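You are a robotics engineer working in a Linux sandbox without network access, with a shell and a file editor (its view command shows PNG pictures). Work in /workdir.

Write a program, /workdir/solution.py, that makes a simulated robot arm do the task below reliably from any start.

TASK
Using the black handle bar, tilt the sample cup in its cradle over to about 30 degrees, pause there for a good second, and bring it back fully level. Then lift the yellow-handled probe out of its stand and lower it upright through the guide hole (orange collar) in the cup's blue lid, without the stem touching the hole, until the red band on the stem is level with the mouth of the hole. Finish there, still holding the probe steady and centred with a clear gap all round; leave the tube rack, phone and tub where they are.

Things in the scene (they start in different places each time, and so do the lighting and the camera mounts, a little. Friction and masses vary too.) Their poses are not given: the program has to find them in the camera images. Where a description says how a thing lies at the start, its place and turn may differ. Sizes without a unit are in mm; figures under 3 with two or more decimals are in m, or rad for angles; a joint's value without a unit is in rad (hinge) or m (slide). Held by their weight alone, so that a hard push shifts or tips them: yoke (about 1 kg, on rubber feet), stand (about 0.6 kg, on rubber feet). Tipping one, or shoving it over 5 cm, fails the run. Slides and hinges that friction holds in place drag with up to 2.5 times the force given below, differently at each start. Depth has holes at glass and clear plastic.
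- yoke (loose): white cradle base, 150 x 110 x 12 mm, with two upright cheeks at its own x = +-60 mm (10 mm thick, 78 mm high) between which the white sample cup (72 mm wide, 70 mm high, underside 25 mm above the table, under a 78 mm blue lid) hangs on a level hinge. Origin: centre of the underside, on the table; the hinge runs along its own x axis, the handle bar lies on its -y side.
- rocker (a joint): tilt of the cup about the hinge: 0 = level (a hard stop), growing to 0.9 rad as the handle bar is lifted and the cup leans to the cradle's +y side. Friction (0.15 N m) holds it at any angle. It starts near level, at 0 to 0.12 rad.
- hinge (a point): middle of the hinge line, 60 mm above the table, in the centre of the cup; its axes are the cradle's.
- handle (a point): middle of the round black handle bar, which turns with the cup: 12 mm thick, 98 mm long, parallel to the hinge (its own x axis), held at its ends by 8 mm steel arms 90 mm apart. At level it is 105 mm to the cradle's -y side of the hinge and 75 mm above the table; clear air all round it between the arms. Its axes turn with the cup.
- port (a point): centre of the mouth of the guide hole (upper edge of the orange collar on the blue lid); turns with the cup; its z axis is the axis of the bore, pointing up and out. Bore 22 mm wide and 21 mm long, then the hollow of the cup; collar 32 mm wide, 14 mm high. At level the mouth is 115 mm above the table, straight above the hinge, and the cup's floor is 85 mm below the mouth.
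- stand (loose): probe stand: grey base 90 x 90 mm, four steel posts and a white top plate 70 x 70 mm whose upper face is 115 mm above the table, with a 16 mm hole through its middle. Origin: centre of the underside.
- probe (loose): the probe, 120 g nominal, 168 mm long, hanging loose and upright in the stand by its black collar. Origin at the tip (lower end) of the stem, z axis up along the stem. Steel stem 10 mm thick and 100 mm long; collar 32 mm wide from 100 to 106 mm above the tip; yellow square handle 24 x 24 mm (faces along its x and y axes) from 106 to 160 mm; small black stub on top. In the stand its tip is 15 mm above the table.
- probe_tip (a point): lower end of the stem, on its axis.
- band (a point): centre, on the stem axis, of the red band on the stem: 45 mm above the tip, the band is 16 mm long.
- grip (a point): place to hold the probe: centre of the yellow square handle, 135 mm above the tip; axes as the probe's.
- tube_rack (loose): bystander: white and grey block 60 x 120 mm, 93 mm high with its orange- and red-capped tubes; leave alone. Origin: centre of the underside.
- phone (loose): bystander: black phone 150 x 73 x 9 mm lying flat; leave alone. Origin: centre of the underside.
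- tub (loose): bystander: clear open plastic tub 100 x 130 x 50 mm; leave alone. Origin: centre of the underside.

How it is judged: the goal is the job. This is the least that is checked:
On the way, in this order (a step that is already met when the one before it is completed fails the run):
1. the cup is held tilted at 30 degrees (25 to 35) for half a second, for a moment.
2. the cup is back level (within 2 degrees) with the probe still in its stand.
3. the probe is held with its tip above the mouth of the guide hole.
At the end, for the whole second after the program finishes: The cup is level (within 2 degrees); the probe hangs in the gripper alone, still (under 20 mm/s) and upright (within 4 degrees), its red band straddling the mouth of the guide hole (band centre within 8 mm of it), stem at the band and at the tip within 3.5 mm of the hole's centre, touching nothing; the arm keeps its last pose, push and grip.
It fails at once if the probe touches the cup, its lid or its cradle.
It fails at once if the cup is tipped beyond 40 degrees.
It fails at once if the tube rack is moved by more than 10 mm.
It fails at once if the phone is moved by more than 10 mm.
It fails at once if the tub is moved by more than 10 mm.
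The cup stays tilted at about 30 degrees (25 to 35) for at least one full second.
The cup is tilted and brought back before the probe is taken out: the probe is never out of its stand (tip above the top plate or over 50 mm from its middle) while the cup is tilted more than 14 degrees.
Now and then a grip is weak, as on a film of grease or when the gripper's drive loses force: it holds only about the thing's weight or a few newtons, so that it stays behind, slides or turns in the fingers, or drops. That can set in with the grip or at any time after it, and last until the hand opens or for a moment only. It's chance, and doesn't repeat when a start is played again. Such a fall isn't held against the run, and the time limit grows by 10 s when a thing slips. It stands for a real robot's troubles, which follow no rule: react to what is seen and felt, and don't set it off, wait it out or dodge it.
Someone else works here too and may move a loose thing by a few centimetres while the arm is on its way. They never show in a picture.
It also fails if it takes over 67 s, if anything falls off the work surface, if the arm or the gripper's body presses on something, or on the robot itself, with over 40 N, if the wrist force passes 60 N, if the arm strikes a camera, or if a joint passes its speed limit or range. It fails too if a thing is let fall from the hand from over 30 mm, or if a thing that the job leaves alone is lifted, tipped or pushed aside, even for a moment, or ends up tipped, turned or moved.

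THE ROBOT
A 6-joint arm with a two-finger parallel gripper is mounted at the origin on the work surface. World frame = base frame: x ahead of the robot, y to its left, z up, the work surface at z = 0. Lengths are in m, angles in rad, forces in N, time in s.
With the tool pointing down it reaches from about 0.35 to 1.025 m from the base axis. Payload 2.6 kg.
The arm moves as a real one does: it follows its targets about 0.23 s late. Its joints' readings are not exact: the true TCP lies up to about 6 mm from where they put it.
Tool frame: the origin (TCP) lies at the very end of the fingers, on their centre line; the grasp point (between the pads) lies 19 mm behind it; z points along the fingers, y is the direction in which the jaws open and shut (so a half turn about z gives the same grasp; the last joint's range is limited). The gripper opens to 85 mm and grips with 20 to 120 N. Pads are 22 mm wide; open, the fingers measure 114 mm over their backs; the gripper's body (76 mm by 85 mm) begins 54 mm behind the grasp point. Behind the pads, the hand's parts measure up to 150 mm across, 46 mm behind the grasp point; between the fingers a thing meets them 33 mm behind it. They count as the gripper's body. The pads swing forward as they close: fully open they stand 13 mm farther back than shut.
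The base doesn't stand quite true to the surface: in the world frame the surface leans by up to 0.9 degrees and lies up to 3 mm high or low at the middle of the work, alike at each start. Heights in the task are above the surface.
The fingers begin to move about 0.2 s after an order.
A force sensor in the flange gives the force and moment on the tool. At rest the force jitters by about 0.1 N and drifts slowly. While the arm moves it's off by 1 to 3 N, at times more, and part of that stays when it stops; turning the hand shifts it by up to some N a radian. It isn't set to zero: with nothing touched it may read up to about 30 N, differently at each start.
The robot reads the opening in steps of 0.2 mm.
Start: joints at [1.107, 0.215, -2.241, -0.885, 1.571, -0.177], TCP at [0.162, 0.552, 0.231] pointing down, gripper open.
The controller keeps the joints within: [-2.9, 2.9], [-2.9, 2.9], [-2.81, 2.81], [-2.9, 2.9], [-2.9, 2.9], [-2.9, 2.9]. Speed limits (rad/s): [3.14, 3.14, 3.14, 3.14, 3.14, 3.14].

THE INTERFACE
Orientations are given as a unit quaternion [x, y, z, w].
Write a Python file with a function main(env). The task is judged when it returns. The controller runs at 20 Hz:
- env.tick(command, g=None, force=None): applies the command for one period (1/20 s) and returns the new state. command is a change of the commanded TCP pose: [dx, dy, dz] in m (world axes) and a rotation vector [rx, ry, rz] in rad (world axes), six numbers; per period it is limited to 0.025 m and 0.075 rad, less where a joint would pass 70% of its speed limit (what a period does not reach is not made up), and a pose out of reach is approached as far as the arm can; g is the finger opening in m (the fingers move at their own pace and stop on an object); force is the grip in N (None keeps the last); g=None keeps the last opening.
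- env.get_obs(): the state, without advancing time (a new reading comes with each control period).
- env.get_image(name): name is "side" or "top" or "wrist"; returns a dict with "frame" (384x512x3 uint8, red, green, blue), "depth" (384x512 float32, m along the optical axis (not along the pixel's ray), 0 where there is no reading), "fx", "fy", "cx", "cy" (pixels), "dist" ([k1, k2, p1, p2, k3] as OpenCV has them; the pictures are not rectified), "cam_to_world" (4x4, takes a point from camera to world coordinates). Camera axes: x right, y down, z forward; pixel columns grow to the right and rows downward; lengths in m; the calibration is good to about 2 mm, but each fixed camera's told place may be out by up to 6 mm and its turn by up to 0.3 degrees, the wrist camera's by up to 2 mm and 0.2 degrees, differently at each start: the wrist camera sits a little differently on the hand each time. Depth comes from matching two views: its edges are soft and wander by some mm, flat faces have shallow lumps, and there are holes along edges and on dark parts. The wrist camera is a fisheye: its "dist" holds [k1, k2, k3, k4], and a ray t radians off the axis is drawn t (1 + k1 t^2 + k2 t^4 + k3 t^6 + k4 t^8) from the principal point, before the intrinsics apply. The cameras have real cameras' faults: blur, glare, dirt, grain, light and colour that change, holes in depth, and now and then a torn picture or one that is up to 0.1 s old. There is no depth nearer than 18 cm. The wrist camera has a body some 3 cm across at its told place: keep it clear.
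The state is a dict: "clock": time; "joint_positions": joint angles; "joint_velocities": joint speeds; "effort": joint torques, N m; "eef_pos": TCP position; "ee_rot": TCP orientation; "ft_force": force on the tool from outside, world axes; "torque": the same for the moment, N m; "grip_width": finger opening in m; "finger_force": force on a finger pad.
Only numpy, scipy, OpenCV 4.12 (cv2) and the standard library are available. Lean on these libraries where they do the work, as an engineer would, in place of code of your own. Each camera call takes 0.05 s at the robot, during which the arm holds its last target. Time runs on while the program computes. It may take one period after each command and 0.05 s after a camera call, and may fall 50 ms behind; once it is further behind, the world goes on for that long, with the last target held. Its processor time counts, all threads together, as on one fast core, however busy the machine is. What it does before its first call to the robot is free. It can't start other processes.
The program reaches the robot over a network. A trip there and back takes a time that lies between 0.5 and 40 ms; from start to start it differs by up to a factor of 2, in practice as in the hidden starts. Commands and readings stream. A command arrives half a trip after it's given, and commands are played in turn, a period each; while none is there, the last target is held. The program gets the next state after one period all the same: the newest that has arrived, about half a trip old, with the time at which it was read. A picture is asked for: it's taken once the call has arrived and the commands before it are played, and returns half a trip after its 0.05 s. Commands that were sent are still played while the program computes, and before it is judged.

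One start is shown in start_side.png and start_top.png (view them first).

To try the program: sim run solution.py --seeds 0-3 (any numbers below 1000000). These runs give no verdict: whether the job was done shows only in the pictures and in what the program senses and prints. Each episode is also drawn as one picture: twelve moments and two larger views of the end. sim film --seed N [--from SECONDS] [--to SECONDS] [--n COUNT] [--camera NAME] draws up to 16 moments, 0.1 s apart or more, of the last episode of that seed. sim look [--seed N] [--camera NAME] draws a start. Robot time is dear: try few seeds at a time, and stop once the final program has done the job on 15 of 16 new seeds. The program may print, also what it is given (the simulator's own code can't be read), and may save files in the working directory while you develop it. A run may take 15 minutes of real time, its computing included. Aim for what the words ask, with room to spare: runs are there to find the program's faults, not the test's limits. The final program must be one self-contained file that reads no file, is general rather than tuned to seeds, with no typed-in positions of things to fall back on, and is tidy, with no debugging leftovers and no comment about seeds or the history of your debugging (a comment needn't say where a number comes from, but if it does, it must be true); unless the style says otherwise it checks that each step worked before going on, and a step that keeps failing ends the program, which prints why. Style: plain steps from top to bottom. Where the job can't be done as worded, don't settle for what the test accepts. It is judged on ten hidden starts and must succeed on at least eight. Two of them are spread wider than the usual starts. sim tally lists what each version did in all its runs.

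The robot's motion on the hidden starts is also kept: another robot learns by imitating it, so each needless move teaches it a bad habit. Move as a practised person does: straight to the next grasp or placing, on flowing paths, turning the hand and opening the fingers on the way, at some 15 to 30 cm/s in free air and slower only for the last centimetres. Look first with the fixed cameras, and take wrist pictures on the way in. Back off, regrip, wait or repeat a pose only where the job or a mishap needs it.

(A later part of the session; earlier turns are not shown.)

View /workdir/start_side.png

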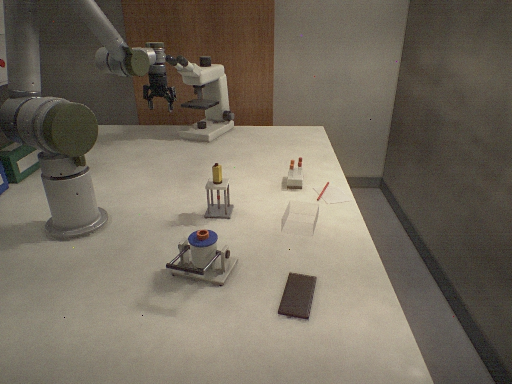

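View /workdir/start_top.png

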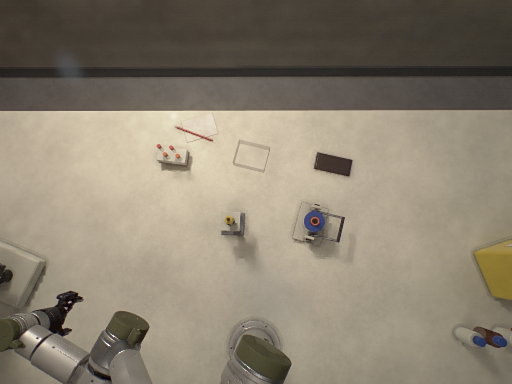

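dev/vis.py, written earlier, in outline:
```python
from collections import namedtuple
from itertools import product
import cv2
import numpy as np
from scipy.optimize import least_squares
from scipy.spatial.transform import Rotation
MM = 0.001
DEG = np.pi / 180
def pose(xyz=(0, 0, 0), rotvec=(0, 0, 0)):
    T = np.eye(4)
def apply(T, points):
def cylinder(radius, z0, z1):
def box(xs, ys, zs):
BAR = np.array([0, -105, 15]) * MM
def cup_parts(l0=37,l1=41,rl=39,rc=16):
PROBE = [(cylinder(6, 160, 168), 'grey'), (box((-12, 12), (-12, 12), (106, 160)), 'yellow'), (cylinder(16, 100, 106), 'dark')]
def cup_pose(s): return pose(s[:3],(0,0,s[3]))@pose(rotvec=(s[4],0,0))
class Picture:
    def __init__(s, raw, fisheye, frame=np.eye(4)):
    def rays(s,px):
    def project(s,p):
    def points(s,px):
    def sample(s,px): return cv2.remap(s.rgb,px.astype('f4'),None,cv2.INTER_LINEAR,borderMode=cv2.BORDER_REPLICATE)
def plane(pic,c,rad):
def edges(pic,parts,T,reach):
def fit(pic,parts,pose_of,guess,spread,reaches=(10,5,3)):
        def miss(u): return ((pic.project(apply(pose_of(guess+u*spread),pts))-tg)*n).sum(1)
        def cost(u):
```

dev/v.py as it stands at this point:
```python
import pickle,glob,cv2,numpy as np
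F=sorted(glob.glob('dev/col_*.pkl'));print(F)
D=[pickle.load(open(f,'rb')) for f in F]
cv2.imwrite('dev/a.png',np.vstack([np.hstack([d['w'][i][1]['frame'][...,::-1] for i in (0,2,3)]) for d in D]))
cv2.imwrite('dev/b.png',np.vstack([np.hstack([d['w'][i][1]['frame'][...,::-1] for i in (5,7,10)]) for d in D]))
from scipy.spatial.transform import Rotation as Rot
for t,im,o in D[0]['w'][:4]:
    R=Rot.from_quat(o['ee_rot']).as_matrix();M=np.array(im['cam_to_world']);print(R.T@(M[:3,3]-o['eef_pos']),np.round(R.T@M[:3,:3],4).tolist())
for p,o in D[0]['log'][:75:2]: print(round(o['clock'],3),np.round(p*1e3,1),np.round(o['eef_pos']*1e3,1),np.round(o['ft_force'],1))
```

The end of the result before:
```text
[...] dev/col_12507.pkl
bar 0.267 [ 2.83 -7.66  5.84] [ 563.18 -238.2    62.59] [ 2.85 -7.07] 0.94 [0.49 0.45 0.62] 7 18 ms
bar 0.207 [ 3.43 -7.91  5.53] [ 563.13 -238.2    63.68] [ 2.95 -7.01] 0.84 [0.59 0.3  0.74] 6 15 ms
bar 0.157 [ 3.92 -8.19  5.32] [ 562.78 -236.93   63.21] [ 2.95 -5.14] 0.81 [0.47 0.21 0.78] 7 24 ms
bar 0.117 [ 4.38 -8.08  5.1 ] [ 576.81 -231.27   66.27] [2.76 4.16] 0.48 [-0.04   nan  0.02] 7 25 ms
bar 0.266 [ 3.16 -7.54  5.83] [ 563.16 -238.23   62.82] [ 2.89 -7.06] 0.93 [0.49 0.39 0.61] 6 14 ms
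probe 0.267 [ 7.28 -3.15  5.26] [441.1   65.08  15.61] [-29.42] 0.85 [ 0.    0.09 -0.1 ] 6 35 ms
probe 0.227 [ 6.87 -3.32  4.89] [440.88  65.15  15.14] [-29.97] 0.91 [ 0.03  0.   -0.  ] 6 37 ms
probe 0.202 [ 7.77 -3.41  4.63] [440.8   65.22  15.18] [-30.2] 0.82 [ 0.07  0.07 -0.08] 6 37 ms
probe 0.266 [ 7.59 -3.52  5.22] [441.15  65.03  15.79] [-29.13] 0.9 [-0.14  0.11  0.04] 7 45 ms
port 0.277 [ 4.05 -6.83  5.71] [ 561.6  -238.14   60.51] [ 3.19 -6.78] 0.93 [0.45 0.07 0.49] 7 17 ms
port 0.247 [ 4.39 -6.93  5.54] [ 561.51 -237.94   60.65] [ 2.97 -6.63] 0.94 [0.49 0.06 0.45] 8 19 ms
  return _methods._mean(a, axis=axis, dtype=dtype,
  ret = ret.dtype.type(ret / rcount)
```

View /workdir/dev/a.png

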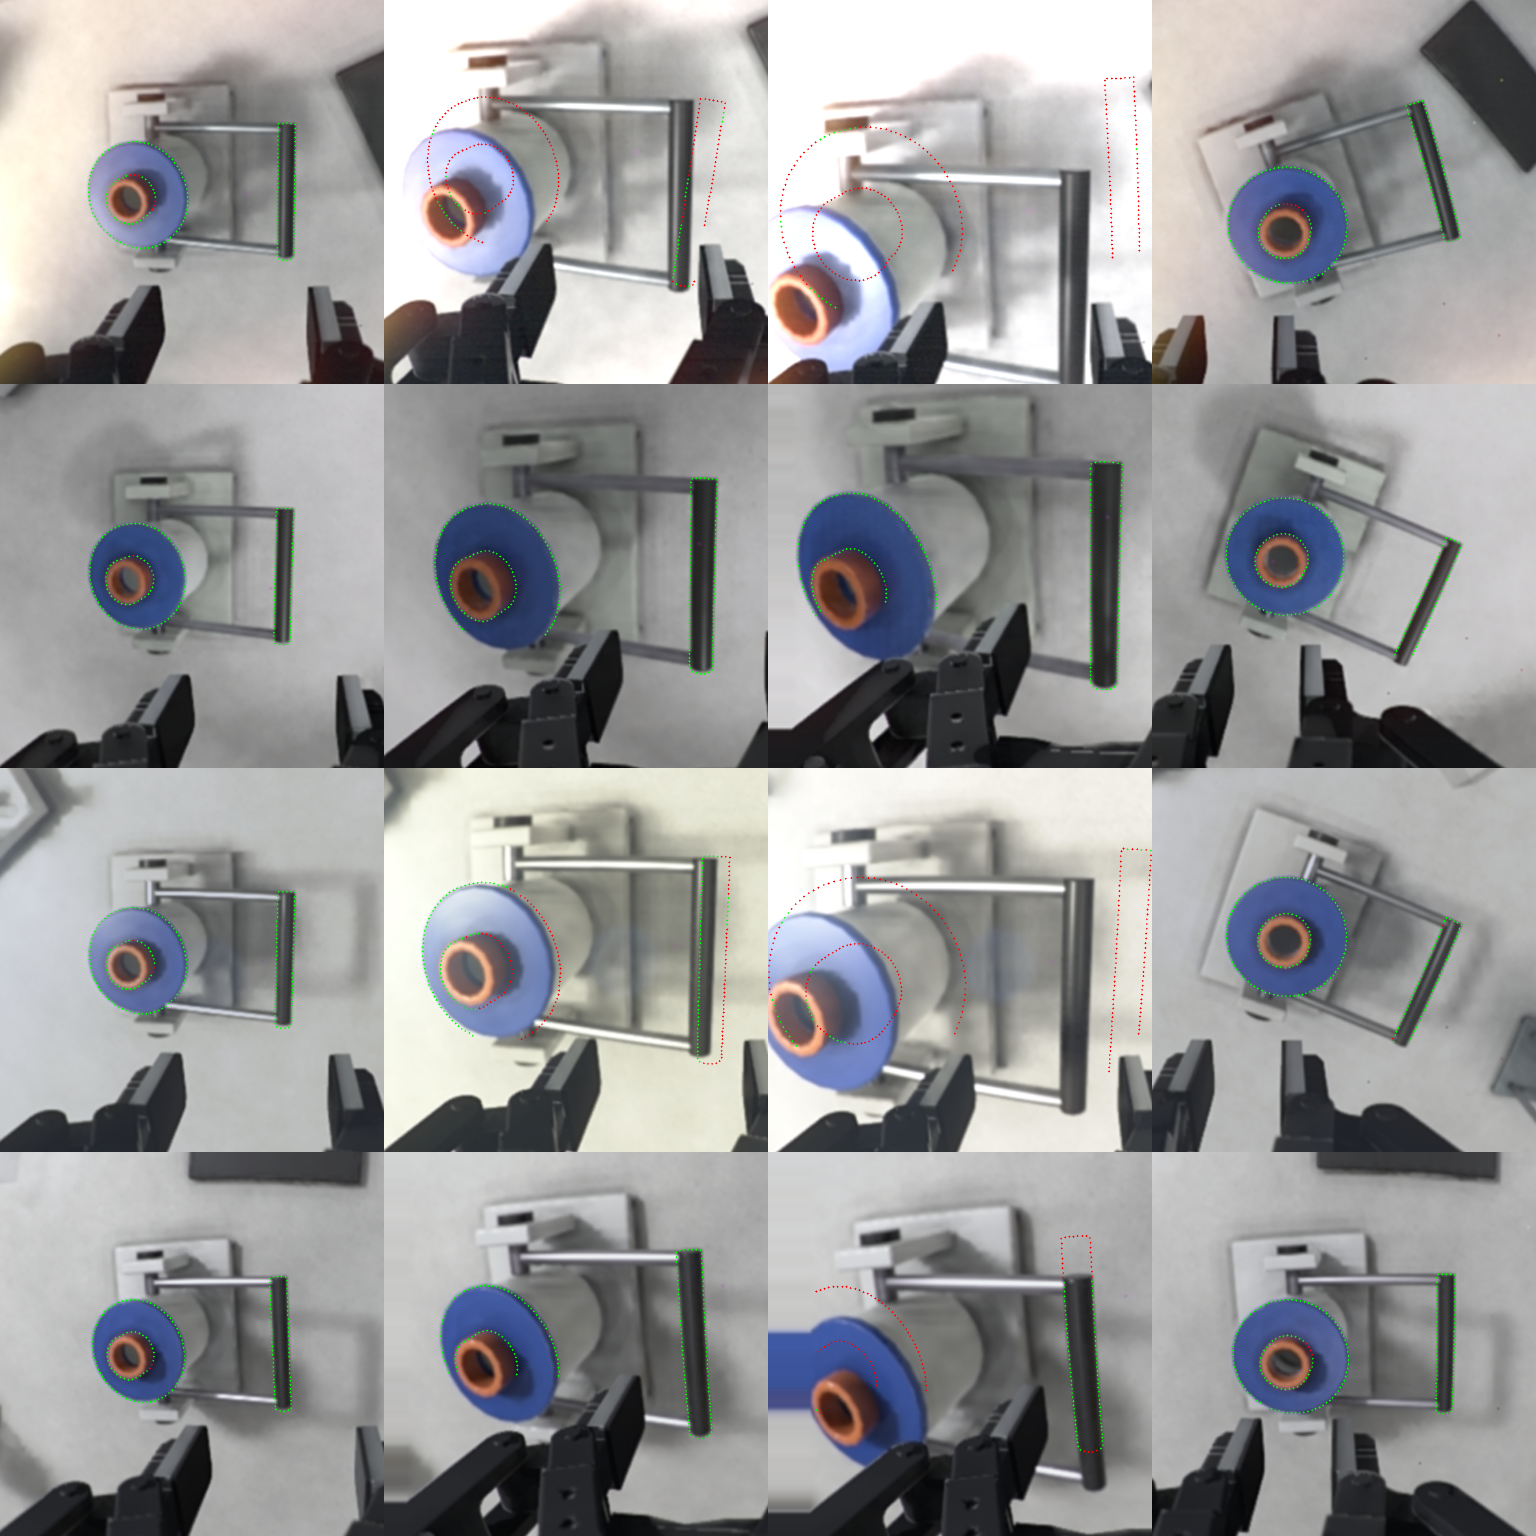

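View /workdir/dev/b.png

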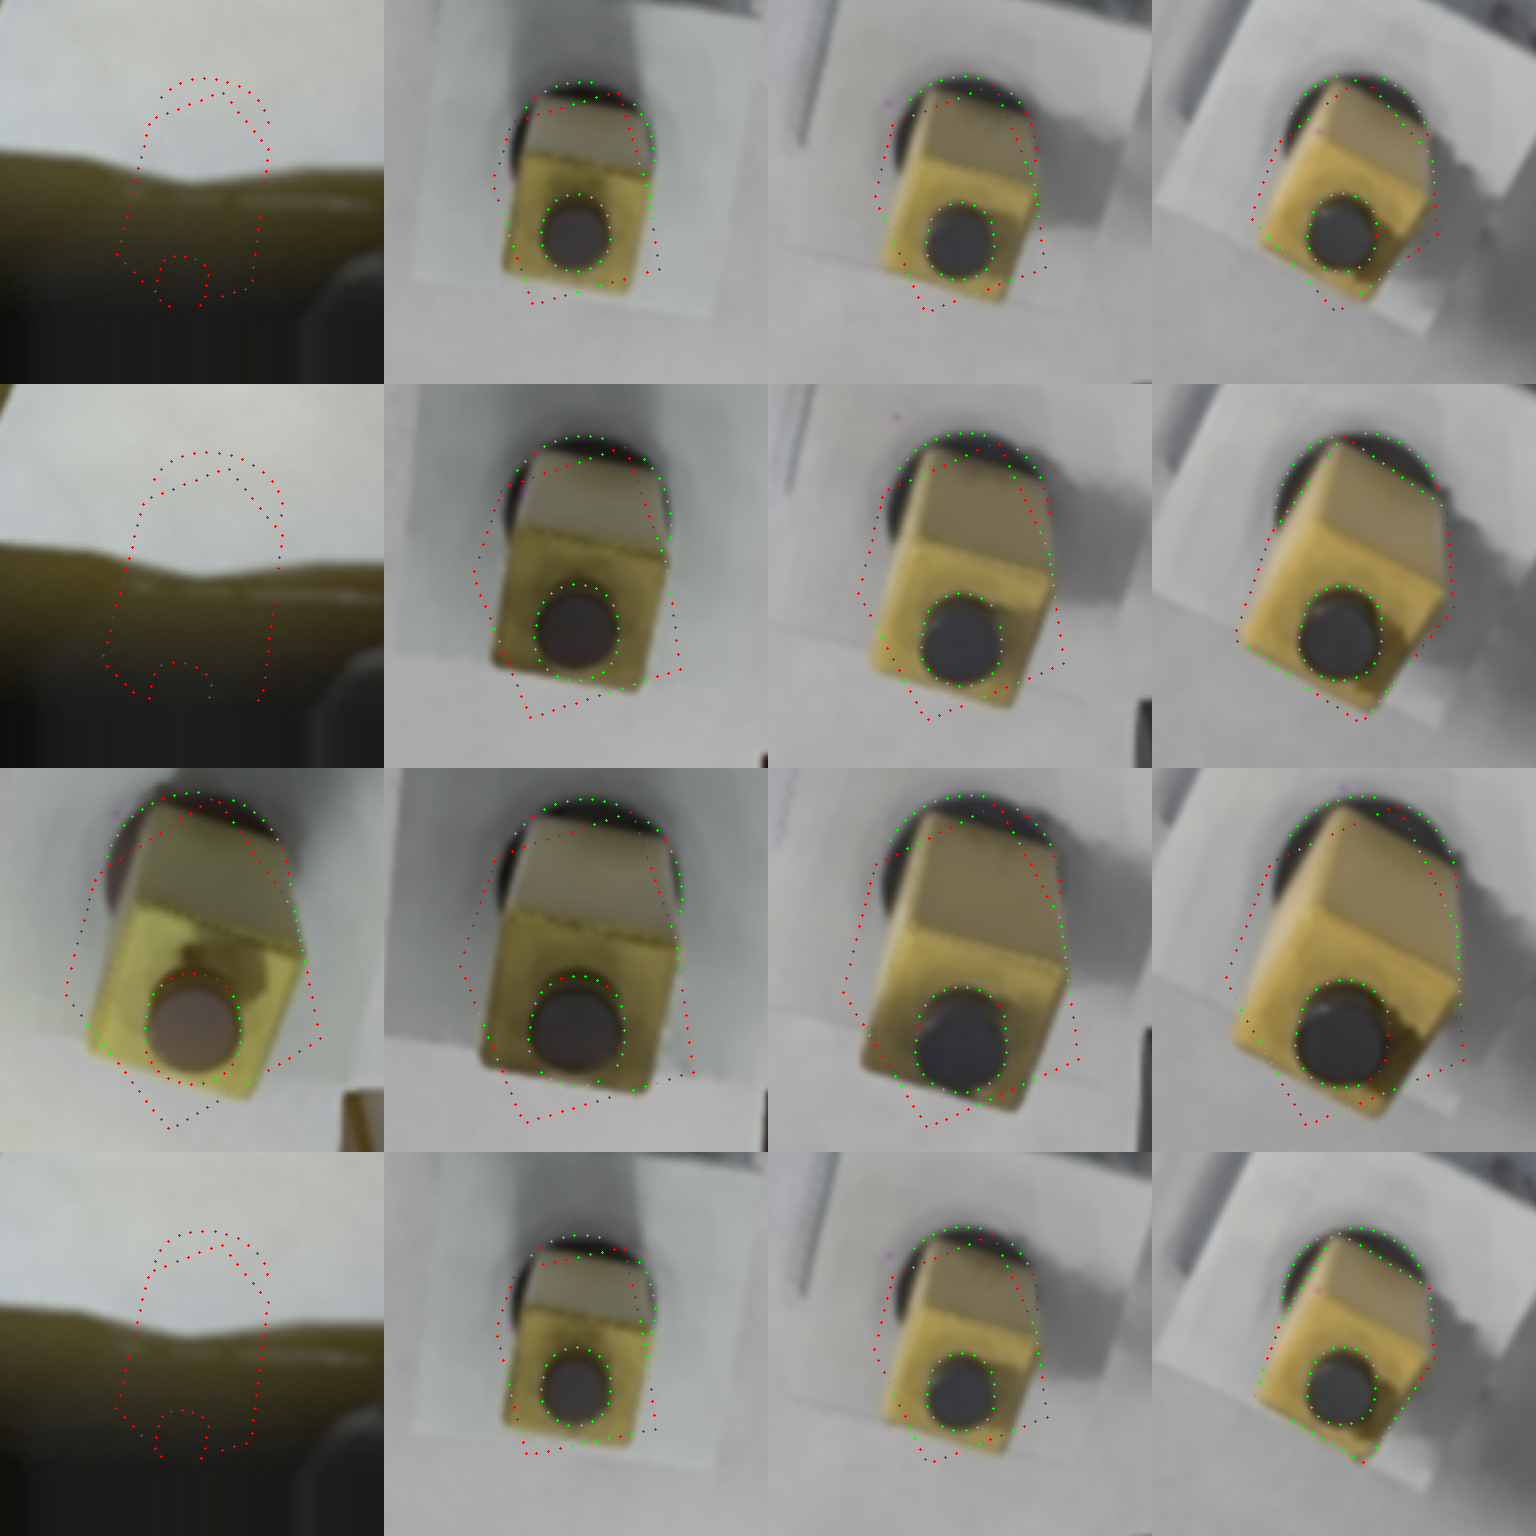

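```bash
cd /workdir; cat > dev/t2.py <<'E'
from vis import *
import pickle,glob,time
np.set_printoptions(suppress=True,precision=2,linewidth=170)
FR=pose((.55,0,0))@np.linalg.inv(pose((.55,0,-.002),(.004,-.011,0)))
I=[[555,-161,62,19.7,-6],[487,283,60,-20,-6],[587,190,61,-19.6,-6],[563,-238,62,2.9,-6]]
V=[]
for fi,f in enumerate(sorted(glob.glob('dev/col_*.pkl'))):
    d=pickle.load(open(f,'rb'))
    for j,(tag,raw,o) in enumerate(d['w']):
        if tag=='probe' or (fi==2 and j<2): continue
        p=Picture(raw,1,FR); H=FR@pose(o['eef_pos'],Rotation.from_quat(o['ee_rot']).as_rotvec()); w=o['grip_width']*500
        for sg in(-1,1):
            for b in box((-14,14),(sg*(w-2),sg*(w+16)),(-45,0)),box((-22,22),(sg*(w-2),sg*80),(-90,-35)):
                cv2.fillConvexPoly(p.hidden,cv2.convexHull(p.project(apply(H,b)).astype('i4')),1)
        s=np.array(I[fi])*[MM,MM,MM,DEG,DEG]
        s,q=fit(p,CUP,cup_pose,s,[.01,.01,.01,.2,.2],(10,5,3,3))
        V.append((fi*2+(tag=='port'),p,s,edges(p,CUP,cup_pose(s),3)))
        if fi==1 and j in(2,3):
            cv2.imwrite('dev/z%d.png'%j,cv2.resize(p.raw[70:310,0:260,::-1],None,fx=3,fy=3,interpolation=cv2.INTER_CUBIC))
        # lid depth
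        a=np.random.rand(600)*6.28;r=np.random.uniform(.023,.033,600)
        px=np.round(p.project(apply(cup_pose(s),np.c_[r*np.cos(a),r*np.sin(a),0*r+.041]))).astype(int).clip(0,383)
        P=p.points(px)
        if len(P)>300:
            A=np.c_[P[:,:2]-s[:2],np.ones(len(P))];c=np.linalg.lstsq(A,P[:,2],rcond=None)[0]
            print(fi,tag,'depth lid tilt',(c[0]*np.sin(s[3])-c[1]*np.cos(s[3]))/DEG,(c[0]*np.cos(s[3])+c[1]*np.sin(s[3]))/DEG,'z',c[2]*1e3, 'table',plane(p,s,.2)[2]*1e3)
cv2.imwrite('dev/a.png',np.hstack([cv2.imread('dev/z2.png'),cv2.imread('dev/z3.png')]))
def res(x,per=None):
    sh=x[40:];out=[]
    for g,p,s,(pts,tg,n,good,k) in V:
        q=pts.copy()
        m=k==1; q[m,2]+=MM*(sh[0]*(41-pts[m,2]*1e3)/4+sh[1]*(pts[m,2]*1e3-37)/4)
        m=k==0; q[m,:2]*=1+sh[2]/16; q[m,2]+=MM*sh[1]*(55-pts[m,2]*1e3)/14
        m=k==2; q[m,0]*=1+sh[3]/49; q[m,1:]=BAR[1:]+(q[m,1:]-BAR[1:])*(1+sh[7]/6)
        r=((p.project(apply(cup_pose(x[g*5:g*5+5]*[MM,MM,MM,DEG,DEG]),q))-tg)*n).sum(1)+sh[4:7][k]
        out.append(r[good])
    return np.concatenate(out)
r=least_squares(res,np.r_[np.repeat(I,2,0).ravel(),np.zeros(8)],loss='soft_l1',f_scale=.3)
print(r.x[:40].reshape(8,5),r.x[40:],np.median(abs(r.fun)))
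E
OPENBLAS_NUM_THREADS=1 python3 dev/t2.py
```

View /workdir/dev/a.png

```text
0 bar depth lid tilt 5.817608394248097 0.1447386197200923 z 105.72851649691789 table 3.935030586293519
0 bar depth lid tilt 4.411455816825633 -0.7189261162710111 z 106.02183980880999 table 3.658166444791246
0 bar depth lid tilt 3.471984371187175 -4.084757243981624 z 107.03101019875055 table 3.477364705689525
0 bar depth lid tilt 5.676527968965025 0.04490754339363421 z 105.73419254595838 table 3.9314736923669713
0 port depth lid tilt 6.131566808247496 0.20959368662593117 z 106.57937634971695 table 4.840433098606219
0 port depth lid tilt 5.990167142734475 0.08459260093130876 z 106.323690745625 table 4.64737110042392
1 bar depth lid tilt 4.952229020106535 0.37484951977857867 z 104.83315611477117 table 3.094296408954919
1 bar depth lid tilt 2.934585811994941 -0.8125650286293553 z 104.9675873572707 table 2.6362198073934993
1 bar depth lid tilt 0.7694421964094679 -0.6075158544952708 z 105.09785714396533 table 2.0620793453701367
1 bar depth lid tilt 5.128902712767928 0.40472945352188133 z 104.7684824483189 table 3.17704377840744
1 port depth lid tilt 5.409841945474838 0.49446336141817554 z 104.56976017565553 table 2.8937968170521815
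1 port depth lid tilt 5.139070912929156 0.3849435662250096 z 104.29911164078446 table 2.7076402035543543
2 bar depth lid tilt 0.459082193916238 -1.0843638400073263 z 105.76483720430097 table 2.6642760780666226
2 bar depth lid tilt 4.765004856221017 0.41443016023907603 z 104.90748351519602 table 3.2656450485620367
2 port depth lid tilt 4.627596359659138 0.3943987099774351 z 105.1069793924237 table 3.41960708272375
2 port depth lid tilt 4.5254020451476595 0.4922571827368469 z 104.9754321371648 table 3.188897734228163
3 bar depth lid tilt 3.1297743662782005 -0.5820920965114303 z 106.91722129635825 table 4.820125218041483
3 bar depth lid tilt 1.9042128234429516 -0.3482606239585304 z 107.00386171158415 table 4.610429446841004
3 bar depth lid tilt -0.32902275458548436 -2.764224073862193 z 107.90614013191178 table 4.335586707315157
3 bar depth lid tilt 3.2481143386042337 -0.2294043944680765 z 106.87395461603333 table 4.871447840603091
3 port depth lid tilt 4.425567438145196 0.23172545701352026 z 107.00414840757445 table 5.580433131973304
3 port depth lid tilt 4.210063628131529 0.18371578636363978 z 106.82497378974213 table 5.430379047475842
[[ 555.1  -159.93   63.64   19.53   -6.02]
 [ 555.1  -160.07   64.98   19.59   -6.1 ]
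 [ 487.39  283.03   61.19  -20.07   -5.83]
 [ 486.25  284.57   62.35  -20.01   -5.45]
 [ 587.28  191.22   62.61  -19.69   -5.55]
 [ 586.22  192.38   64.26  -19.81   -4.75]
 [ 563.77 -237.3    64.32    2.86   -5.16]
 [ 562.82 -237.02   65.3     2.76   -4.75]] [-0.79  0.28 -1.1  -0.65  0.34 -0.97  0.13 -0.49] 0.21401241990035091
```

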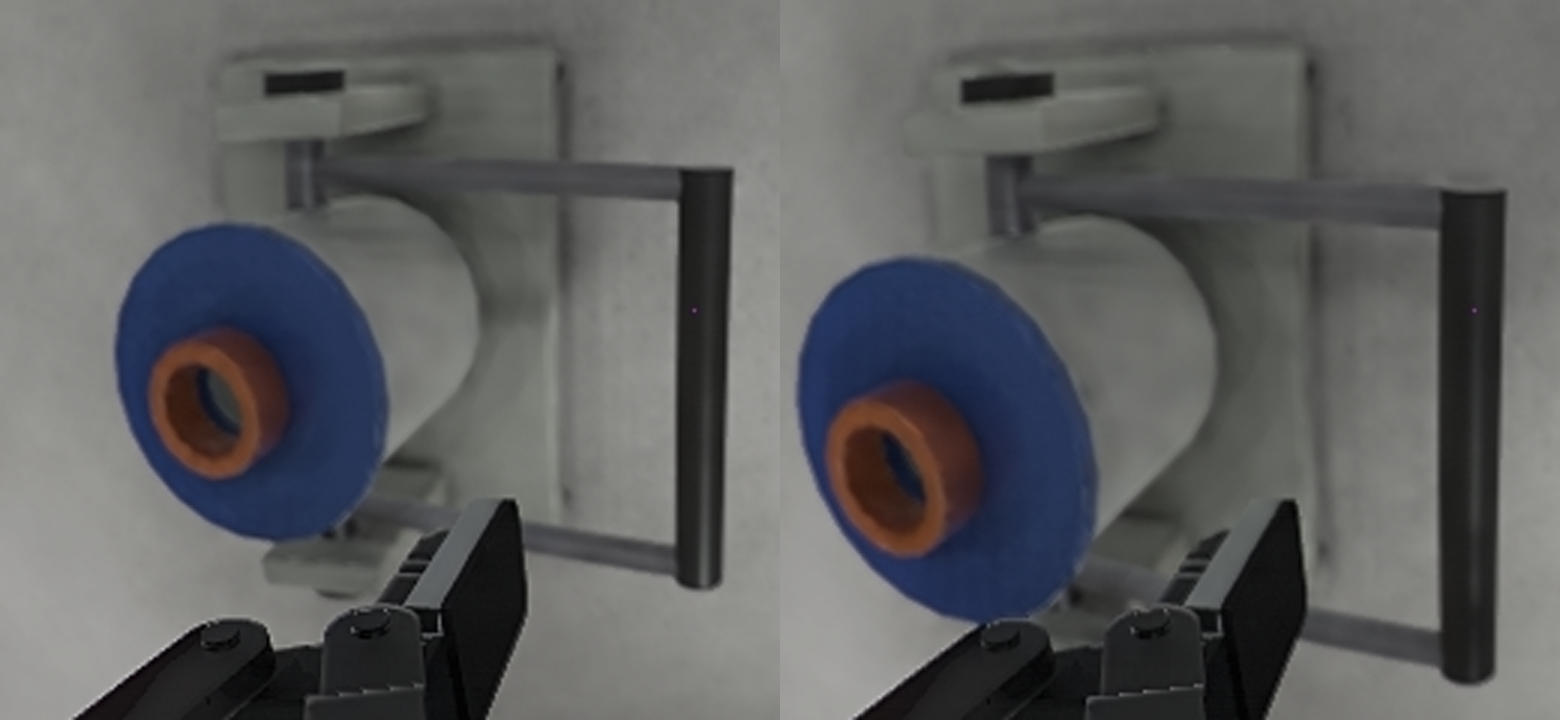

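```bash
cd /workdir; cat > solution.py <<'E'
"""Tilt the sample cup and level it again, then hold the probe in its guide hole.

Poses are 4x4 matrices in the table frame: the world frame, turned and raised so that the work
surface is exactly z = 0.
"""
from collections import deque
from itertools import product

import cv2
import numpy as np
from numpy.linalg import inv, norm
from scipy.optimize import least_squares
from scipy.spatial.transform import Rotation

cv2.setNumThreads(1)

MM = 0.001
DEG = np.pi / 180
PERIOD = 0.05


class StepFailed(Exception):
    """A step cannot be completed; the message says why."""


# ---------------------------------------------------------------- geometry

def pose(xyz=(0, 0, 0), rotvec=(0, 0, 0)):
    T = np.eye(4)
    T[:3, :3] = cv2.Rodrigues(np.array(rotvec, float))[0]
    T[:3, 3] = xyz
    return T


def apply(T, points):
    return np.asarray(points) @ T[:3, :3].T + T[:3, 3]


def raised(T, height):
    return pose((0, 0, height)) @ T


def change(a, b):
    """Shift and rotation vector that take pose a to pose b."""
    return b[:3, 3] - a[:3, 3], Rotation.from_matrix(b[:3, :3] @ a[:3, :3].T).as_rotvec()


def nearest_angle(angle, to, period):
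    return to + (angle - to + period / 2) % period - period / 2


def heading(T):
    return np.arctan2(T[1, 0], T[0, 0])


def cylinder(radius, z0, z1):
    a = np.linspace(0, 2 * np.pi, 40, endpoint=False)
    return MM * np.array([(radius * np.cos(t), radius * np.sin(t), z) for z in (z0, z1) for t in a])


def box(xs, ys, zs):
    return MM * np.array(list(product(xs, ys, zs)), float)


DOWN = pose(rotvec=(np.pi, 0, 0))
START_TCP = (0.162, 0.552, 0.231)

HINGE_HEIGHT = 60 * MM
LID = np.array([0, 0, 41]) * MM
PORT = np.array([0, 0, 55]) * MM
BAR = np.array([0, -105, 15]) * MM
CUP_PARTS = [(cylinder(16, 41, 55), "orange"), (cylinder(38.5, 36, 41), "blue"),
             (cylinder(6, -49, 49)[:, ::-1] + BAR, "black")]
BAR_GRASP = pose(BAR - (0, 0, 17 * MM)) @ DOWN

TIP_IN_STAND = 15 * MM
STAND_TOP = 115 * MM
BAND = np.array([0, 0, 45]) * MM
PROBE_PARTS = [(cylinder(6, 160, 168), "black"), (box((-12, 12), (-12, 12), (106, 160)), "yellow"),
               (cylinder(16, 100, 106), "black")]
HELD_PARTS = PROBE_PARTS + [(cylinder(5, 53, 100), None), (cylinder(5, 37, 53), "red")]
PROBE_GRASP = pose((0, 0, 123 * MM)) @ DOWN

COLOURS = {"orange": (1, 0, -1), "blue": (-0.5, -0.5, 1), "yellow": (0.5, 0.5, -1), "red": (1, -1, 0),
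           "black": (-0.4, -0.4, -0.2)}


def cup_pose(state):
    """Pose of the cup's middle from [x, y, z, yaw, tilt]."""
    return pose(state[:3], (0, 0, state[3])) @ pose(rotvec=(-state[4], 0, 0))


def upright_pose(state):
    return pose(state[:3], (0, 0, state[3]))


# ---------------------------------------------------------------- seeing

class Picture:
    GRID = np.mgrid[4:512:8, 4:384:8].reshape(2, -1).T.copy()

    def __init__(self, image, world_to_table, lens=cv2):
        self.lens = lens
        self.K = np.array([[image["fx"], 0, image["cx"]], [0, image["fy"], image["cy"]], [0, 0, 1]])
        self.dist = np.array(image["dist"], float)
        self.camera = world_to_table @ np.array(image["cam_to_world"])
        self.to_camera = inv(self.camera)
        self.depth = image["depth"]
        rgb = cv2.GaussianBlur(image["frame"].astype(np.float32), (0, 0), 0.8)
        self.rgb = rgb / (np.median(rgb[130:240:4, 60:450:4], axis=(0, 1)) + 1)
        self.hidden = np.zeros(self.depth.shape, np.uint8)

    def project(self, points):
        local = apply(self.to_camera, np.reshape(points, (-1, 1, 3)))
        pixels = self.lens.projectPoints(local, np.zeros(3), np.zeros(3), self.K, self.dist)[0]
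        return pixels.reshape(np.shape(points)[:-1] + (2,))

    def rays(self, pixels):
        flat = self.lens.undistortPoints(np.array(pixels, float).reshape(-1, 1, 2), self.K, self.dist)[:, 0]
        return np.c_[flat, np.ones(len(flat))] @ self.camera[:3, :3].T

    def at_height(self, pixel, height):
        eye, ray = self.camera[:3, 3], self.rays(pixel)[0]
        return eye + ray * (height - eye[2]) / ray[2]

    def cloud(self, pixels=GRID):
        z = self.depth[pixels[:, 1], pixels[:, 0]]
        return (self.camera[:3, 3] + self.rays(pixels) * z[:, None])[z > 0]

    def sample(self, pixels, colour):
        rgb = cv2.remap(self.rgb, pixels.astype(np.float32), None, cv2.INTER_LINEAR,
                        borderMode=cv2.BORDER_REPLICATE)
        return rgb @ COLOURS[colour]

    def blobs(self, colour, height, level=0.08):
        weights = np.float32([np.r_[np.subtract(COLOURS[colour], level), -0.3 * level]])
        mask = (cv2.transform(self.rgb, weights) > 0) & (self.hidden == 0)
        _, _, stats, centres = cv2.connectedComponentsWithStats(mask.astype(np.uint8))
        found = []
        for count, centre in zip(stats[1:, cv2.CC_STAT_AREA], centres[1:]):
            if count >= 10:
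                place = self.at_height(centre, height)
                found.append((place, np.sqrt(count) * apply(self.to_camera, place)[2] / self.K[0, 0]))
        return sorted(found, key=lambda blob: -blob[1])

    def hide_hand(self, hand, width):
        self.hand = hand
        half = width / 2 / MM - 2
        solids = [box((-42, 42), (-80, 80), (-90, -68))]
        for side in (-1, 1):
            solids.append(box((-14, 14), (side * half, side * (half + 18)), (-45, 0)))
            solids.append(box((-22, 22), (side * half, side * 80), (-90, -35)))
        for solid in solids:
            cv2.fillConvexPoly(self.hidden, cv2.convexHull(self.project(apply(hand, solid)).astype(np.int32)), 1)

    def table_plane(self, centre, radius):
        """Slopes along x and y, and height, of the table around a point."""
        points = self.cloud()
        points = points[(abs(points[:, 2]) < 0.03) & (norm(points[:, :2] - centre[:2], axis=1) < radius)]
        if len(points) < 50:
            return np.zeros(3)
        terms = np.c_[points[:, :2] - centre[:2], np.ones(len(points))]
        plane = np.array([0, 0, np.median(points[:, 2])])
        for _ in range(4):
            miss = abs(points[:, 2] - terms @ plane)
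            flat = miss <= 3 * np.median(miss)
            plane = np.linalg.lstsq(terms[flat], points[flat, 2], rcond=None)[0]
        return plane


def match_outline(pic, parts, T, reach):
    hidden = pic.hidden.copy()
    steps = np.arange(-reach - 1, reach + 1.1, 0.5)
    matches = []
    for solid, colour in parts:
        local = apply(pic.to_camera @ T, solid)
        if local[:, 2].min() < 0.02:
            continue
        ring = solid[cv2.convexHull(np.float32(local[:, :2] / local[:, 2:]), returnPoints=False)[:, 0]]
        ring = np.vstack([ring, ring[:1]])
        arc = np.r_[0, np.cumsum(norm(np.diff(pic.project(apply(T, ring)), axis=0), axis=1))]
        spots = np.linspace(0, arc[-1], int(np.clip(arc[-1] / 3, 36, 110)), endpoint=False)
        points = np.column_stack([np.interp(spots, arc, axis) for axis in ring.T])
        pixels = pic.project(apply(T, points))
        along = np.roll(pixels, -1, 0) - np.roll(pixels, 1, 0)
        normals = along[:, ::-1] * (1, -1) / norm(along, axis=1, keepdims=True)

        whole = np.round(pixels).astype(np.int32)
        seen = ((whole > 4) & (whole < np.array(hidden.shape[::-1]) - 5)).all(axis=1)
        seen[seen] = hidden[whole[seen, 1], whole[seen, 0]] == 0
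        cv2.fillPoly(hidden, [whole], 1)
        if colour is None or not seen.any():
            continue
        cv2.polylines(hidden, [whole], True, 1, 3)

        points, pixels, normals = points[seen], pixels[seen], normals[seen]
        profile = pic.sample(pixels[:, None] + steps[:, None] * normals[:, None], colour)
        fall = profile[:, :-2] - profile[:, 2:]
        best = fall[:, 1:-1].argmax(axis=1) + 1
        before, peak, after = (fall[np.arange(len(best)), best + k] for k in (-1, 0, 1))
        offset = steps[best + 1] + 0.25 * (after - before) / np.maximum(2 * peak - before - after, 1e-6)
        sharp = (peak >= np.maximum(before, after)) & (peak > max(0.02, 0.3 * np.median(peak)))
        matches.append((points, pixels + offset[:, None] * normals, normals, sharp))
    return [np.concatenate(column) for column in zip(*matches)]


def fit_outline(pic, parts, pose_of, guess, spread, reaches=(10, 5, 2.5)):
    guess, spread = np.array(guess), np.array(spread)
    step = np.zeros(len(guess))
    for reach in reaches:
        matches = match_outline(pic, parts, pose_of(guess + step * spread), reach)
        if not matches or matches[3].sum() < 25:
            return guess, 0.0
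        points, edges, normals, sharp = matches

        def misses(u):
            return ((pic.project(apply(pose_of(guess + u * spread), points)) - edges) * normals).sum(axis=1)[sharp]

        def cost(u):
            scale = reach / 5
            miss = misses(u) / scale
            return np.r_[0.7 * scale * np.sign(miss) * np.sqrt(np.log1p(miss ** 2)), u]

        step = least_squares(cost, step, xtol=1e-2, ftol=1e-3, max_nfev=12).x
    return guess + step * spread, np.sum(abs(misses(step)) < 1.3) / len(sharp)


def in_work_area(place):
    return place[0] > 0.2 and abs(place[1]) < 0.6 and 0.3 < norm(place[:2]) < 0.95


def bar_yaw(pic, cup, yaws):
    patch = BAR + MM * np.array([[(x, y, 0) for x in range(-45, 46, 10)] for y in range(-21, 22, 3)])
    points = np.concatenate([apply(cup_pose([*cup[:3], yaw, cup[4]]), patch) for yaw in yaws])
    light = np.log(0.1 - pic.sample(pic.project(points), "black")).reshape(len(yaws), len(patch), -1)
    ridge = np.minimum(light[:, :-8], light[:, 8:]) - light[:, 4:-4]
    return yaws[np.percentile(ridge, 30, axis=2).max(axis=1).argmax()]


def spot_cup(top):
    for place, size in top.blobs("blue", HINGE_HEIGHT + LID[2]):
        if in_work_area(place) and 35 * MM < size < 85 * MM:
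            cup = np.array([*place[:2], HINGE_HEIGHT, 0, 0.06])
            cup[3] = bar_yaw(top, cup, np.arange(-180, 180, 3) * DEG)
            return cup


def spot_probe(top):
    for place, size in top.blobs("yellow", TIP_IN_STAND + 145 * MM):
        if in_work_area(place) and 12 * MM < size < 42 * MM:
            return np.array([*place[:2], TIP_IN_STAND, np.arctan2(place[1], place[0])])


def see_cup(pic, cup):
    guess = cup.copy()
    guess[2] = HINGE_HEIGHT + pic.table_plane(cup, 0.22)[2]
    spread = (0.01, 0.01, 0.3 * MM, 0.2, 0.2)
    state, quality = fit_outline(pic, CUP_PARTS, cup_pose, guess, spread)
    if quality < 0.75:
        collar = apply(cup_pose(guess), (LID + 2 * PORT) / 3)
        for place, size in pic.blobs("red", collar[2], 0.1):
            if norm(place - collar) < 0.08 and size > 12 * MM:
                guess[:3] += place - collar
                guess[3] = bar_yaw(pic, guess, guess[3] + np.arange(-20, 21, 2) * DEG)
                state, quality = max((state, quality), fit_outline(pic, CUP_PARTS, cup_pose, guess, spread),
                                     key=lambda fit: fit[1])
                break
    print("cup", round(pic.hand[2, 3], 3), np.round(state[:3] / MM, 1), np.round(state[3:] / DEG, 1), round(quality, 2))
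    return state if quality > 0.6 else None


def see_probe(pic, probe):
    guess = probe.copy()
    guess[2] = TIP_IN_STAND + pic.table_plane(probe, 0.22)[2]
    spread = (0.01, 0.01, 0.5 * MM, 0.5)
    fits = [fit_outline(pic, PROBE_PARTS, upright_pose, guess, spread)]
    if fits[0][1] < 0.75:
        for place, size in pic.blobs("yellow", guess[2] + 152 * MM, 0.1):
            if norm(place[:2] - guess[:2]) < 0.08 and size > 12 * MM:
                fits += [fit_outline(pic, PROBE_PARTS, upright_pose, [*place[:2], guess[2], guess[3] + turn], spread)
                         for turn in (0, -30 * DEG, 30 * DEG)]
                break
    state, quality = max(fits, key=lambda fit: fit[1])
    state[3] = nearest_angle(state[3], probe[3], np.pi / 2)
    print("probe", round(pic.hand[2, 3], 3), np.round(state[:3] / MM, 1), np.round(state[3:] / DEG, 1), round(quality, 2))
    return state if quality > 0.6 else None


def see_held(pic, held):
    def pose_of(s):
        return pic.hand @ pose((s[0], s[1], s[2] - 19 * MM), s[3:]) @ pose((0, 0, 19 * MM)) @ held
    state, quality = fit_outline(pic, HELD_PARTS, pose_of, np.zeros(6), (1 * MM, 2 * MM, 3 * MM, .005, 0.03, .01))
    print("held", np.round(state[:3] / MM, 1), np.round(state[3:] / DEG, 1), round(quality, 2))
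    return inv(pic.hand) @ pose_of(state)


# ---------------------------------------------------------------- moving

class Arm:
    BLEND = 7

    def __init__(self, env, to_table):
        self.env, self.to_table = env, to_table
        self.state = env.get_obs()
        self.camera_to_hand = inv(self.hand) @ to_table @ np.array(env.get_image("wrist")["cam_to_world"])
        self.sent = to_table @ pose(START_TCP, (0, 0, heading(self.hand))) @ DOWN
        self.leads = deque([self.sent] * self.BLEND, self.BLEND)
        self.opening = self.squeeze = None

    @property
    def hand(self):
        return self.to_table @ pose(self.state["eef_pos"], Rotation.from_quat(self.state["ee_rot"]).as_rotvec())

    @property
    def lead(self):
        return self.leads[-1]

    def step(self, lead):
        self.leads.append(lead)
        leads = np.array(self.leads)
        target = pose(leads[:, :3, 3].mean(axis=0), Rotation.from_matrix(leads[:, :3, :3]).mean().as_rotvec())
        command = (np.array(change(self.sent, target)) @ self.to_table[:3, :3]).ravel()
        self.state = self.env.tick(command, g=self.opening, force=self.squeeze)
        self.sent = target

    def glide(self, goal, speed, limit=None):
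        start = self.lead
        shift, turn = change(start, goal)
        count = int(max(norm(shift) / speed, norm(turn) / 1.0) / PERIOD) + 1
        for share in np.linspace(0, 1, count + 1)[1:][:limit]:
            lead = pose(rotvec=turn * share) @ start
            lead[:3, 3] = start[:3, 3] + shift * share
            self.step(lead)

    def hold(self, seconds):
        for _ in range(round(seconds / PERIOD)):
            self.step(self.lead)

    def settle(self, within=1 * MM):
        for _ in range(20):
            if norm(change(self.hand, self.lead)[0]) < within:
                return
            self.step(self.lead)

    def close(self, squeeze):
        self.opening, self.squeeze = 0.0, squeeze
        widths = []
        while len(widths) < 8 or (np.ptp(widths[-3:]) > 0.3 * MM and len(widths) < 50):
            self.step(self.lead)
            widths.append(self.state["grip_width"])
        return widths[-1]

    def look(self):
        pic = Picture(self.env.get_image("wrist"), self.to_table, cv2.fisheye)
        self.state = self.env.get_obs()
        pic.hide_hand(pic.camera @ inv(self.camera_to_hand), self.state["grip_width"])
        return pic


def approach(arm, state, see, grasp_of, clearance):
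    def update(state):
        seen = see(arm.look(), state)
        return state if seen is None else seen
    arm.glide(raised(grasp_of(state), clearance), 0.3)
    for h in np.linspace(clearance, 0, 5)[1:]:
        arm.glide(raised(grasp_of(state), h), 0.06 + h)
        state = update(state)
    arm.glide(grasp_of(state), 0.05)
    arm.settle(3 * MM)
    state = update(state)
    arm.glide(grasp_of(state), 0.05)
    return state


def main(env):
    images = [env.get_image(name) for name in ("top", "side")]
    middle = np.array([0.55, 0, 0])
    sx, sy, h = np.mean([Picture(i, np.eye(4)).table_plane(middle, 0.4) for i in images], axis=0)
    to_table = pose(middle) @ inv(pose(middle + (0, 0, h), (sy, -sx, 0)))
    top = Picture(images[0], to_table)
    cup, probe = spot_cup(top), spot_probe(top)
    arm = Arm(env, to_table)
    arm.opening = 0.05
    cup = approach(arm, cup, see_cup, lambda s: cup_pose(s) @ BAR_GRASP, 0.17)
    print("width", arm.close(30))
    see_cup(arm.look(), cup)
    grip = inv(cup_pose(cup)) @ arm.lead

    def swing(a, b, rate):
        for t in np.linspace(a, b, int(abs(b - a) / rate / PERIOD) + 2)[1:]:
            arm.step(cup_pose([*cup[:4], t]) @ grip)
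    swing(cup[4], 30 * DEG, 0.5)
    arm.hold(0.8)
    see_cup(arm.look(), np.r_[cup[:4], 30 * DEG])
    env.get_image("side")
    arm.hold(1)
    swing(30 * DEG, 3 * DEG, 0.5)
    swing(3 * DEG, -2 * DEG, 0.06)
    arm.hold(0.6)
    cup[4] = 0
    see_cup(arm.look(), cup)
    arm.opening = 0.06
    arm.hold(0.4)
    for _ in range(3):
        see_cup(arm.look(), cup)
        arm.glide(raised(arm.lead, 0.06), 0.25)
    probe = approach(arm, probe, see_probe, lambda s: upright_pose(s) @ PROBE_GRASP, 0.11)
    print("width", arm.close(60))
    held0 = inv(arm.hand) @ upright_pose(probe)
    see_held(arm.look(), held0)
    for _ in range(3):
        arm.glide(raised(arm.lead, 0.045), 0.12)
        held = see_held(arm.look(), held0)
    arm.settle(0.01)

    def above(h):
        return pose(apply(cup_pose(cup), PORT) + (0, 0, h), (0, 0, probe[3])) @ inv(held)
    arm.glide(above(0.03), 0.25)
    for h in (0.03, 0.01, -0.015, -0.045):
        arm.glide(above(h), 0.05)
        arm.settle()
        pic = arm.look()
        held = see_held(pic, held0)
        for solid, _ in HELD_PARTS + [(cylinder(7, -2, 100), None)]:
            cv2.fillConvexPoly(pic.hidden, cv2.convexHull(pic.project(apply(pic.hand @ held, solid)).astype(np.int32)), 1)
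        seen = see_cup(pic, cup)
        cup = cup if seen is None else seen
        print("band-port", np.round((apply(pic.hand @ held, BAND) - apply(cup_pose(cup), PORT)) / MM, 1))
    env.get_image("side")
E
cat > dev/wrap.py <<'E'

_main=main
def main(env):
    import pickle,traceback
    L={'img':[],'obs':[]}
    class W:
        def tick(s,c,g=None,force=None):
            if 'fault' in globals(): g,force=fault(env.get_obs(),g,force)
            o=env.tick(c,g=g,force=force);L['obs'].append((np.array(c),g,o));return o
        def get_obs(s): return env.get_obs()
        def get_image(s,n):
            i=env.get_image(n);L['img'].append((n,i,env.get_obs()));return i
    import builtins
    globals()['print']=lambda *a:builtins.print('%.2f'%env.get_obs()['clock'],*a)
    try: _main(W())
    except Exception: builtins.print(traceback.format_exc())
    finally:
        f='dev/run_%d.pkl'%(L['img'][0][1]['cam_to_world'][2][3]*1e5)
        try: W().get_image('side');W().get_image('wrist')
        finally: pickle.dump(L,open(f,'wb'));builtins.print(f)
E
cat > dev/go.sh <<'E'
cd /workdir; cat solution.py dev/wrap.py $2 $3 > dev/prog.py; sim run dev/prog.py --seeds $1
E
sh dev/go.sh 0-2
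```

```text
seed 0: ran (27.72 s, 0.08 s of it while the program computed)
  peaks (forces smoothed over 0.04 s; joint_speed as a share of its limit): {'wrist_N': 7.37, 'joint_speed': 0.33}
  printed:
    2.68 cup 0.234 [523.  117.9  65.1] [-22.9  -0.7] 0.71
    3.12 cup 0.201 [522.4 117.7  64.6] [-23.   1.] 0.72
    3.60 cup 0.149 [521.8 117.2  63.9] [-22.9   1.5] 0.8
    4.44 cup 0.086 [522.5 120.   63.2] [-24.3  -2.9] 0.85
    5.12 cup 0.058 [521.5 121.7  62.7] [-24.2  -5.7] 0.92
    5.92 width 0.010915
    6.02 cup 0.051 [521.6 122.2  62.5] [-24.1  -5.7] 0.89
    8.15 cup 0.112 [523.9 122.8  63.8] [-26.   31.4] 0.89
    12.38 cup 0.061 [521.5 121.7  62.6] [-24.2   0. ] 0.0
    12.86 cup 0.06 [525.9 119.8  62.6] [-23.6   1.3] 0.95
    13.20 cup 0.059 [525.7 119.8  62.8] [-23.2   1.1] 0.96
    13.53 cup 0.092 [525.8 118.8  63.1] [-22.9   2.1] 0.98
    14.97 probe 0.245 [ 500.1 -246.9   20.5] [-58.1] 0.78
    15.66 probe 0.214 [ 500.2 -246.2   20.1] [-54.3] 0.88
    16.09 probe 0.199 [ 500.6 -245.7   19.9] [-57.6] 0.76
    16.68 probe 0.164 [ 500.5 -246.    19.7] [-57.3] 0.68
    17.22 probe 0.145 [ 499.8 -246.3   19.5] [-57.6] 0.82
    17.87 width 0.02331
    17.95 held [0.1 0.1 0.4] [ 0.   0.3 -0. ] 0.51
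    18.44 held [ 0.1 -0.8  0.9] [ 0.  -0.2 -0. ] 0.37
    18.93 held [ 0.  -0.5  0.5] [ 0.1  0.1 -0. ] 0.72
    19.42 held [-0.1 -0.2 -0.2] [ 0.1  0.9 -0. ] 0.89
    22.30 held [-0.1 -0.2 -0.3] [ 0.   0.9 -0. ] 0.87
    22.30 cup 0.271 [525.3 118.4  64.8] [-22.2   5.1] 0.83
    22.30 band-port [-5.7 -2.1 73.4]
    23.48 held [-0.1 -0.2 -0.1] [ 0.   0.8 -0. ] 0.85
    23.48 cup 0.254 [525.2 118.5  64.7] [-22.2   5.1] 0.82
    23.48 band-port [ 0.4 -0.2 55.7]
    24.68 held [-0.2  0.  -0.4] [ 0.   1.2 -0. ] 0.76
    24.68 cup 0.229 [525.1 118.6  64.5] [-22.2   5.1] 0.85
    24.68 band-port [ 0.3 -0.5 31.4]
    26.06 held [-0.  -0.4  0.2] [ 0.1  0.5 -0. ] 0.73
    26.06 cup 0.198 [524.8 118.5  64.2] [-22.2   5.3] 0.88
    26.06 band-port [0.2 1.2 0.5]
    dev/run_122332.pkl
seed 1: ran (27.68 s, 0.06 s of it while the program computed)
  peaks (forces smoothed over 0.04 s; joint_speed as a share of its limit): {'wrist_N': 12.48, 'joint_speed': 0.26}
  printed:
    3.54 cup 0.238 [ 554.8 -160.6   67.3] [19.4  6. ] 0.9
    3.87 cup 0.211 [ 555.1 -160.5   67.1] [19.5  7.3] 0.87
    4.35 cup 0.163 [ 554.7 -159.9   66.8] [19.5  6.6] 0.94
    5.18 cup 0.099 [ 553.5 -158.3   66.2] [19.   3.3] 0.93
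    5.92 cup 0.072 [ 554.1 -157.2   66.2] [18.2  3.5] 0.95
    6.57 width 0.010915
    6.65 cup 0.071 [ 553.8 -155.8   66. ] [18.1  3.9] 0.94
    8.48 cup 0.117 [ 553.5 -156.    65.3] [18.  31.8] 0.94
    12.68 cup 0.061 [ 552.4 -153.5   66.3] [17.3 -2.8] 0.94
    13.16 cup 0.059 [ 552.9 -152.8   66.3] [17.  -2.3] 0.94
    13.48 cup 0.063 [ 553.1 -153.    66.3] [17.1 -1.8] 0.97
    13.81 cup 0.098 [ 552.6 -154.    66.6] [17.9 -2. ] 0.92
    15.74 probe 0.25 [507.8 123.2  22.1] [-22.1] 0.55
    16.07 probe 0.236 [508.9 116.8  22.1] [-14.8] 0.69
    16.71 probe 0.188 [508.1 115.6  21.9] [-12.1] 0.71
    17.29 probe 0.166 [509.2 115.8  21.8] [-19.1] 0.79
    17.82 probe 0.147 [509.2 115.5  21.6] [-18.5] 0.92
    18.48 width 0.02331
    18.56 held [ 0.1 -1.2  0.2] [0.  0.2 0. ] 0.6
    19.04 held [ 0.1 -1.4  0.3] [0.  0.1 0. ] 0.47
    19.52 held [ 0.  -1.5 -0.2] [0.1 0.7 0. ] 0.84
    19.99 held [ 0.1 -1.5 -0.2] [0.1 0.6 0. ] 0.85
    22.37 held [ 0.  -1.6 -0.6] [0.  0.9 0. ] 0.96
    22.37 cup 0.275 [ 554.5 -155.9   67.9] [18.6  0.9] 0.92
    22.37 band-port [ 0.2 -1.7 74.2]
    23.64 held [ 0.  -1.6 -0.5] [0.  0.8 0. ] 0.86
    23.64 cup 0.257 [ 554.5 -155.9   67.9] [18.6  0.9] 0.91
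    23.64 band-port [ 0.1 -0.8 55.5]
    24.82 held [-0.2 -1.3 -0.6] [0.1 1.2 0. ] 0.62
    24.82 cup 0.232 [ 554.4 -155.8   67.7] [18.6  1. ] 0.91
    24.82 band-port [ 0.7 -0.8 31.4]
    26.15 held [ 0.  -1.7  0.3] [0.1 0.2 0. ] 0.74
    26.15 cup 0.202 [ 554.3 -155.7   67.6] [18.6  1.1] 0.9
    26.15 band-port [-0.6  0.9  0. ]
    dev/run_124423.pkl
seed 2: ran (26.63 s, 0.07 s of it while the program computed)
  peaks (forces smoothed over 0.04 s; joint_speed as a share of its limit): {'wrist_N': 5.37, 'joint_speed': 0.26}; upsets: ['yoke was moved 19 mm at 3.2 s']
  printed:
    2.52 cup 0.235 [571.6 199.8  60.5] [-19.9   4.8] 0.91
    2.90 cup 0.212 [571.1 199.8  60.1] [-19.8   7. ] 0.96
    3.38 cup 0.153 [575.1 197.5  59.8] [-19.9   1.9] 0.45
    4.21 cup 0.092 [574.  197.9  59.4] [-19.9   1.3] 0.6
    4.74 cup 0.073 [568.5 199.6  59.3] [-19.8   1.7] 0.63
    5.64 width 0.010915
    5.72 cup 0.061 [569.9 199.6  59.3] [-19.7   1.5] 0.65
    7.61 cup 0.109 [571.  198.3  59.6] [-19.8  31. ] 0.66
    11.82 cup 0.054 [569.8 200.2  58.8] [-19.9  -2.8] 0.65
    12.31 cup 0.053 [569.3 200.5  59. ] [-19.9  -3.2] 0.68
    12.64 cup 0.055 [569.3 200.7  59. ] [-19.8  -3.6] 0.68
    12.97 cup 0.09 [573.8 199.2  59.2] [-19.9  -4.6] 0.57
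    14.21 probe 0.246 [439.  -75.4  16.5] [-13.8] 0.84
    14.54 probe 0.236 [439.6 -76.3  16.4] [-16.7] 1.0
    14.97 probe 0.201 [439.7 -76.6  16.1] [-15.4] 0.96
    15.55 probe 0.163 [439.5 -76.2  15.7] [-18.1] 0.93
    16.08 probe 0.141 [439.4 -76.1  15.5] [-18.4] 0.89
    16.73 width 0.02331
    16.82 held [ 0.   0.3 -0.3] [-0.   0.5 -0. ] 0.59
    17.30 held [0.  0.  0.5] [ 0.   0.  -0.1] 0.52
    17.78 held [-0.   0.4 -0.1] [-0.   0.6 -0. ] 0.72
    18.27 held [ 0.   0.5 -0.6] [-0.  1. -0.] 0.91
    21.00 held [ 0.   0.5 -0.6] [-0.   0.9  0. ] 0.91
    21.00 cup 0.268 [587.4 192.2  60.3] [-20.2   1.1] 0.92
    21.00 band-port [-19.3   5.6  74.4]
    22.23 held [-0.1  0.2 -0.3] [-0.   0.9  0. ] 0.69
    22.23 cup 0.249 [587.2 192.7  60.2] [-20.2   1.2] 0.9
    22.23 band-port [-0.2 -0.4 55.4]
    23.62 held [-0.1  0.8 -0.5] [0. 1. 0.] 0.57
    23.62 cup 0.224 [586.9 192.8  60.1] [-20.2   1.2] 0.91
    23.62 band-port [ 0.7 -1.2 31. ]
    25.00 held [ 0.   0.5 -0.2] [-0.   0.5  0. ] 0.83
    25.00 cup 0.194 [586.7 192.9  60. ] [-20.2   1.2] 0.92
    25.00 band-port [-0.1  0.1  0.5]
    dev/run_124970.pkl
seed 0 drawn, picture: /workdir/pics/film_13_0.png
seed 1 drawn, picture: /workdir/pics/film_13_1.png
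seed 2 drawn, picture: /workdir/pics/film_13_2.png
3 run
```

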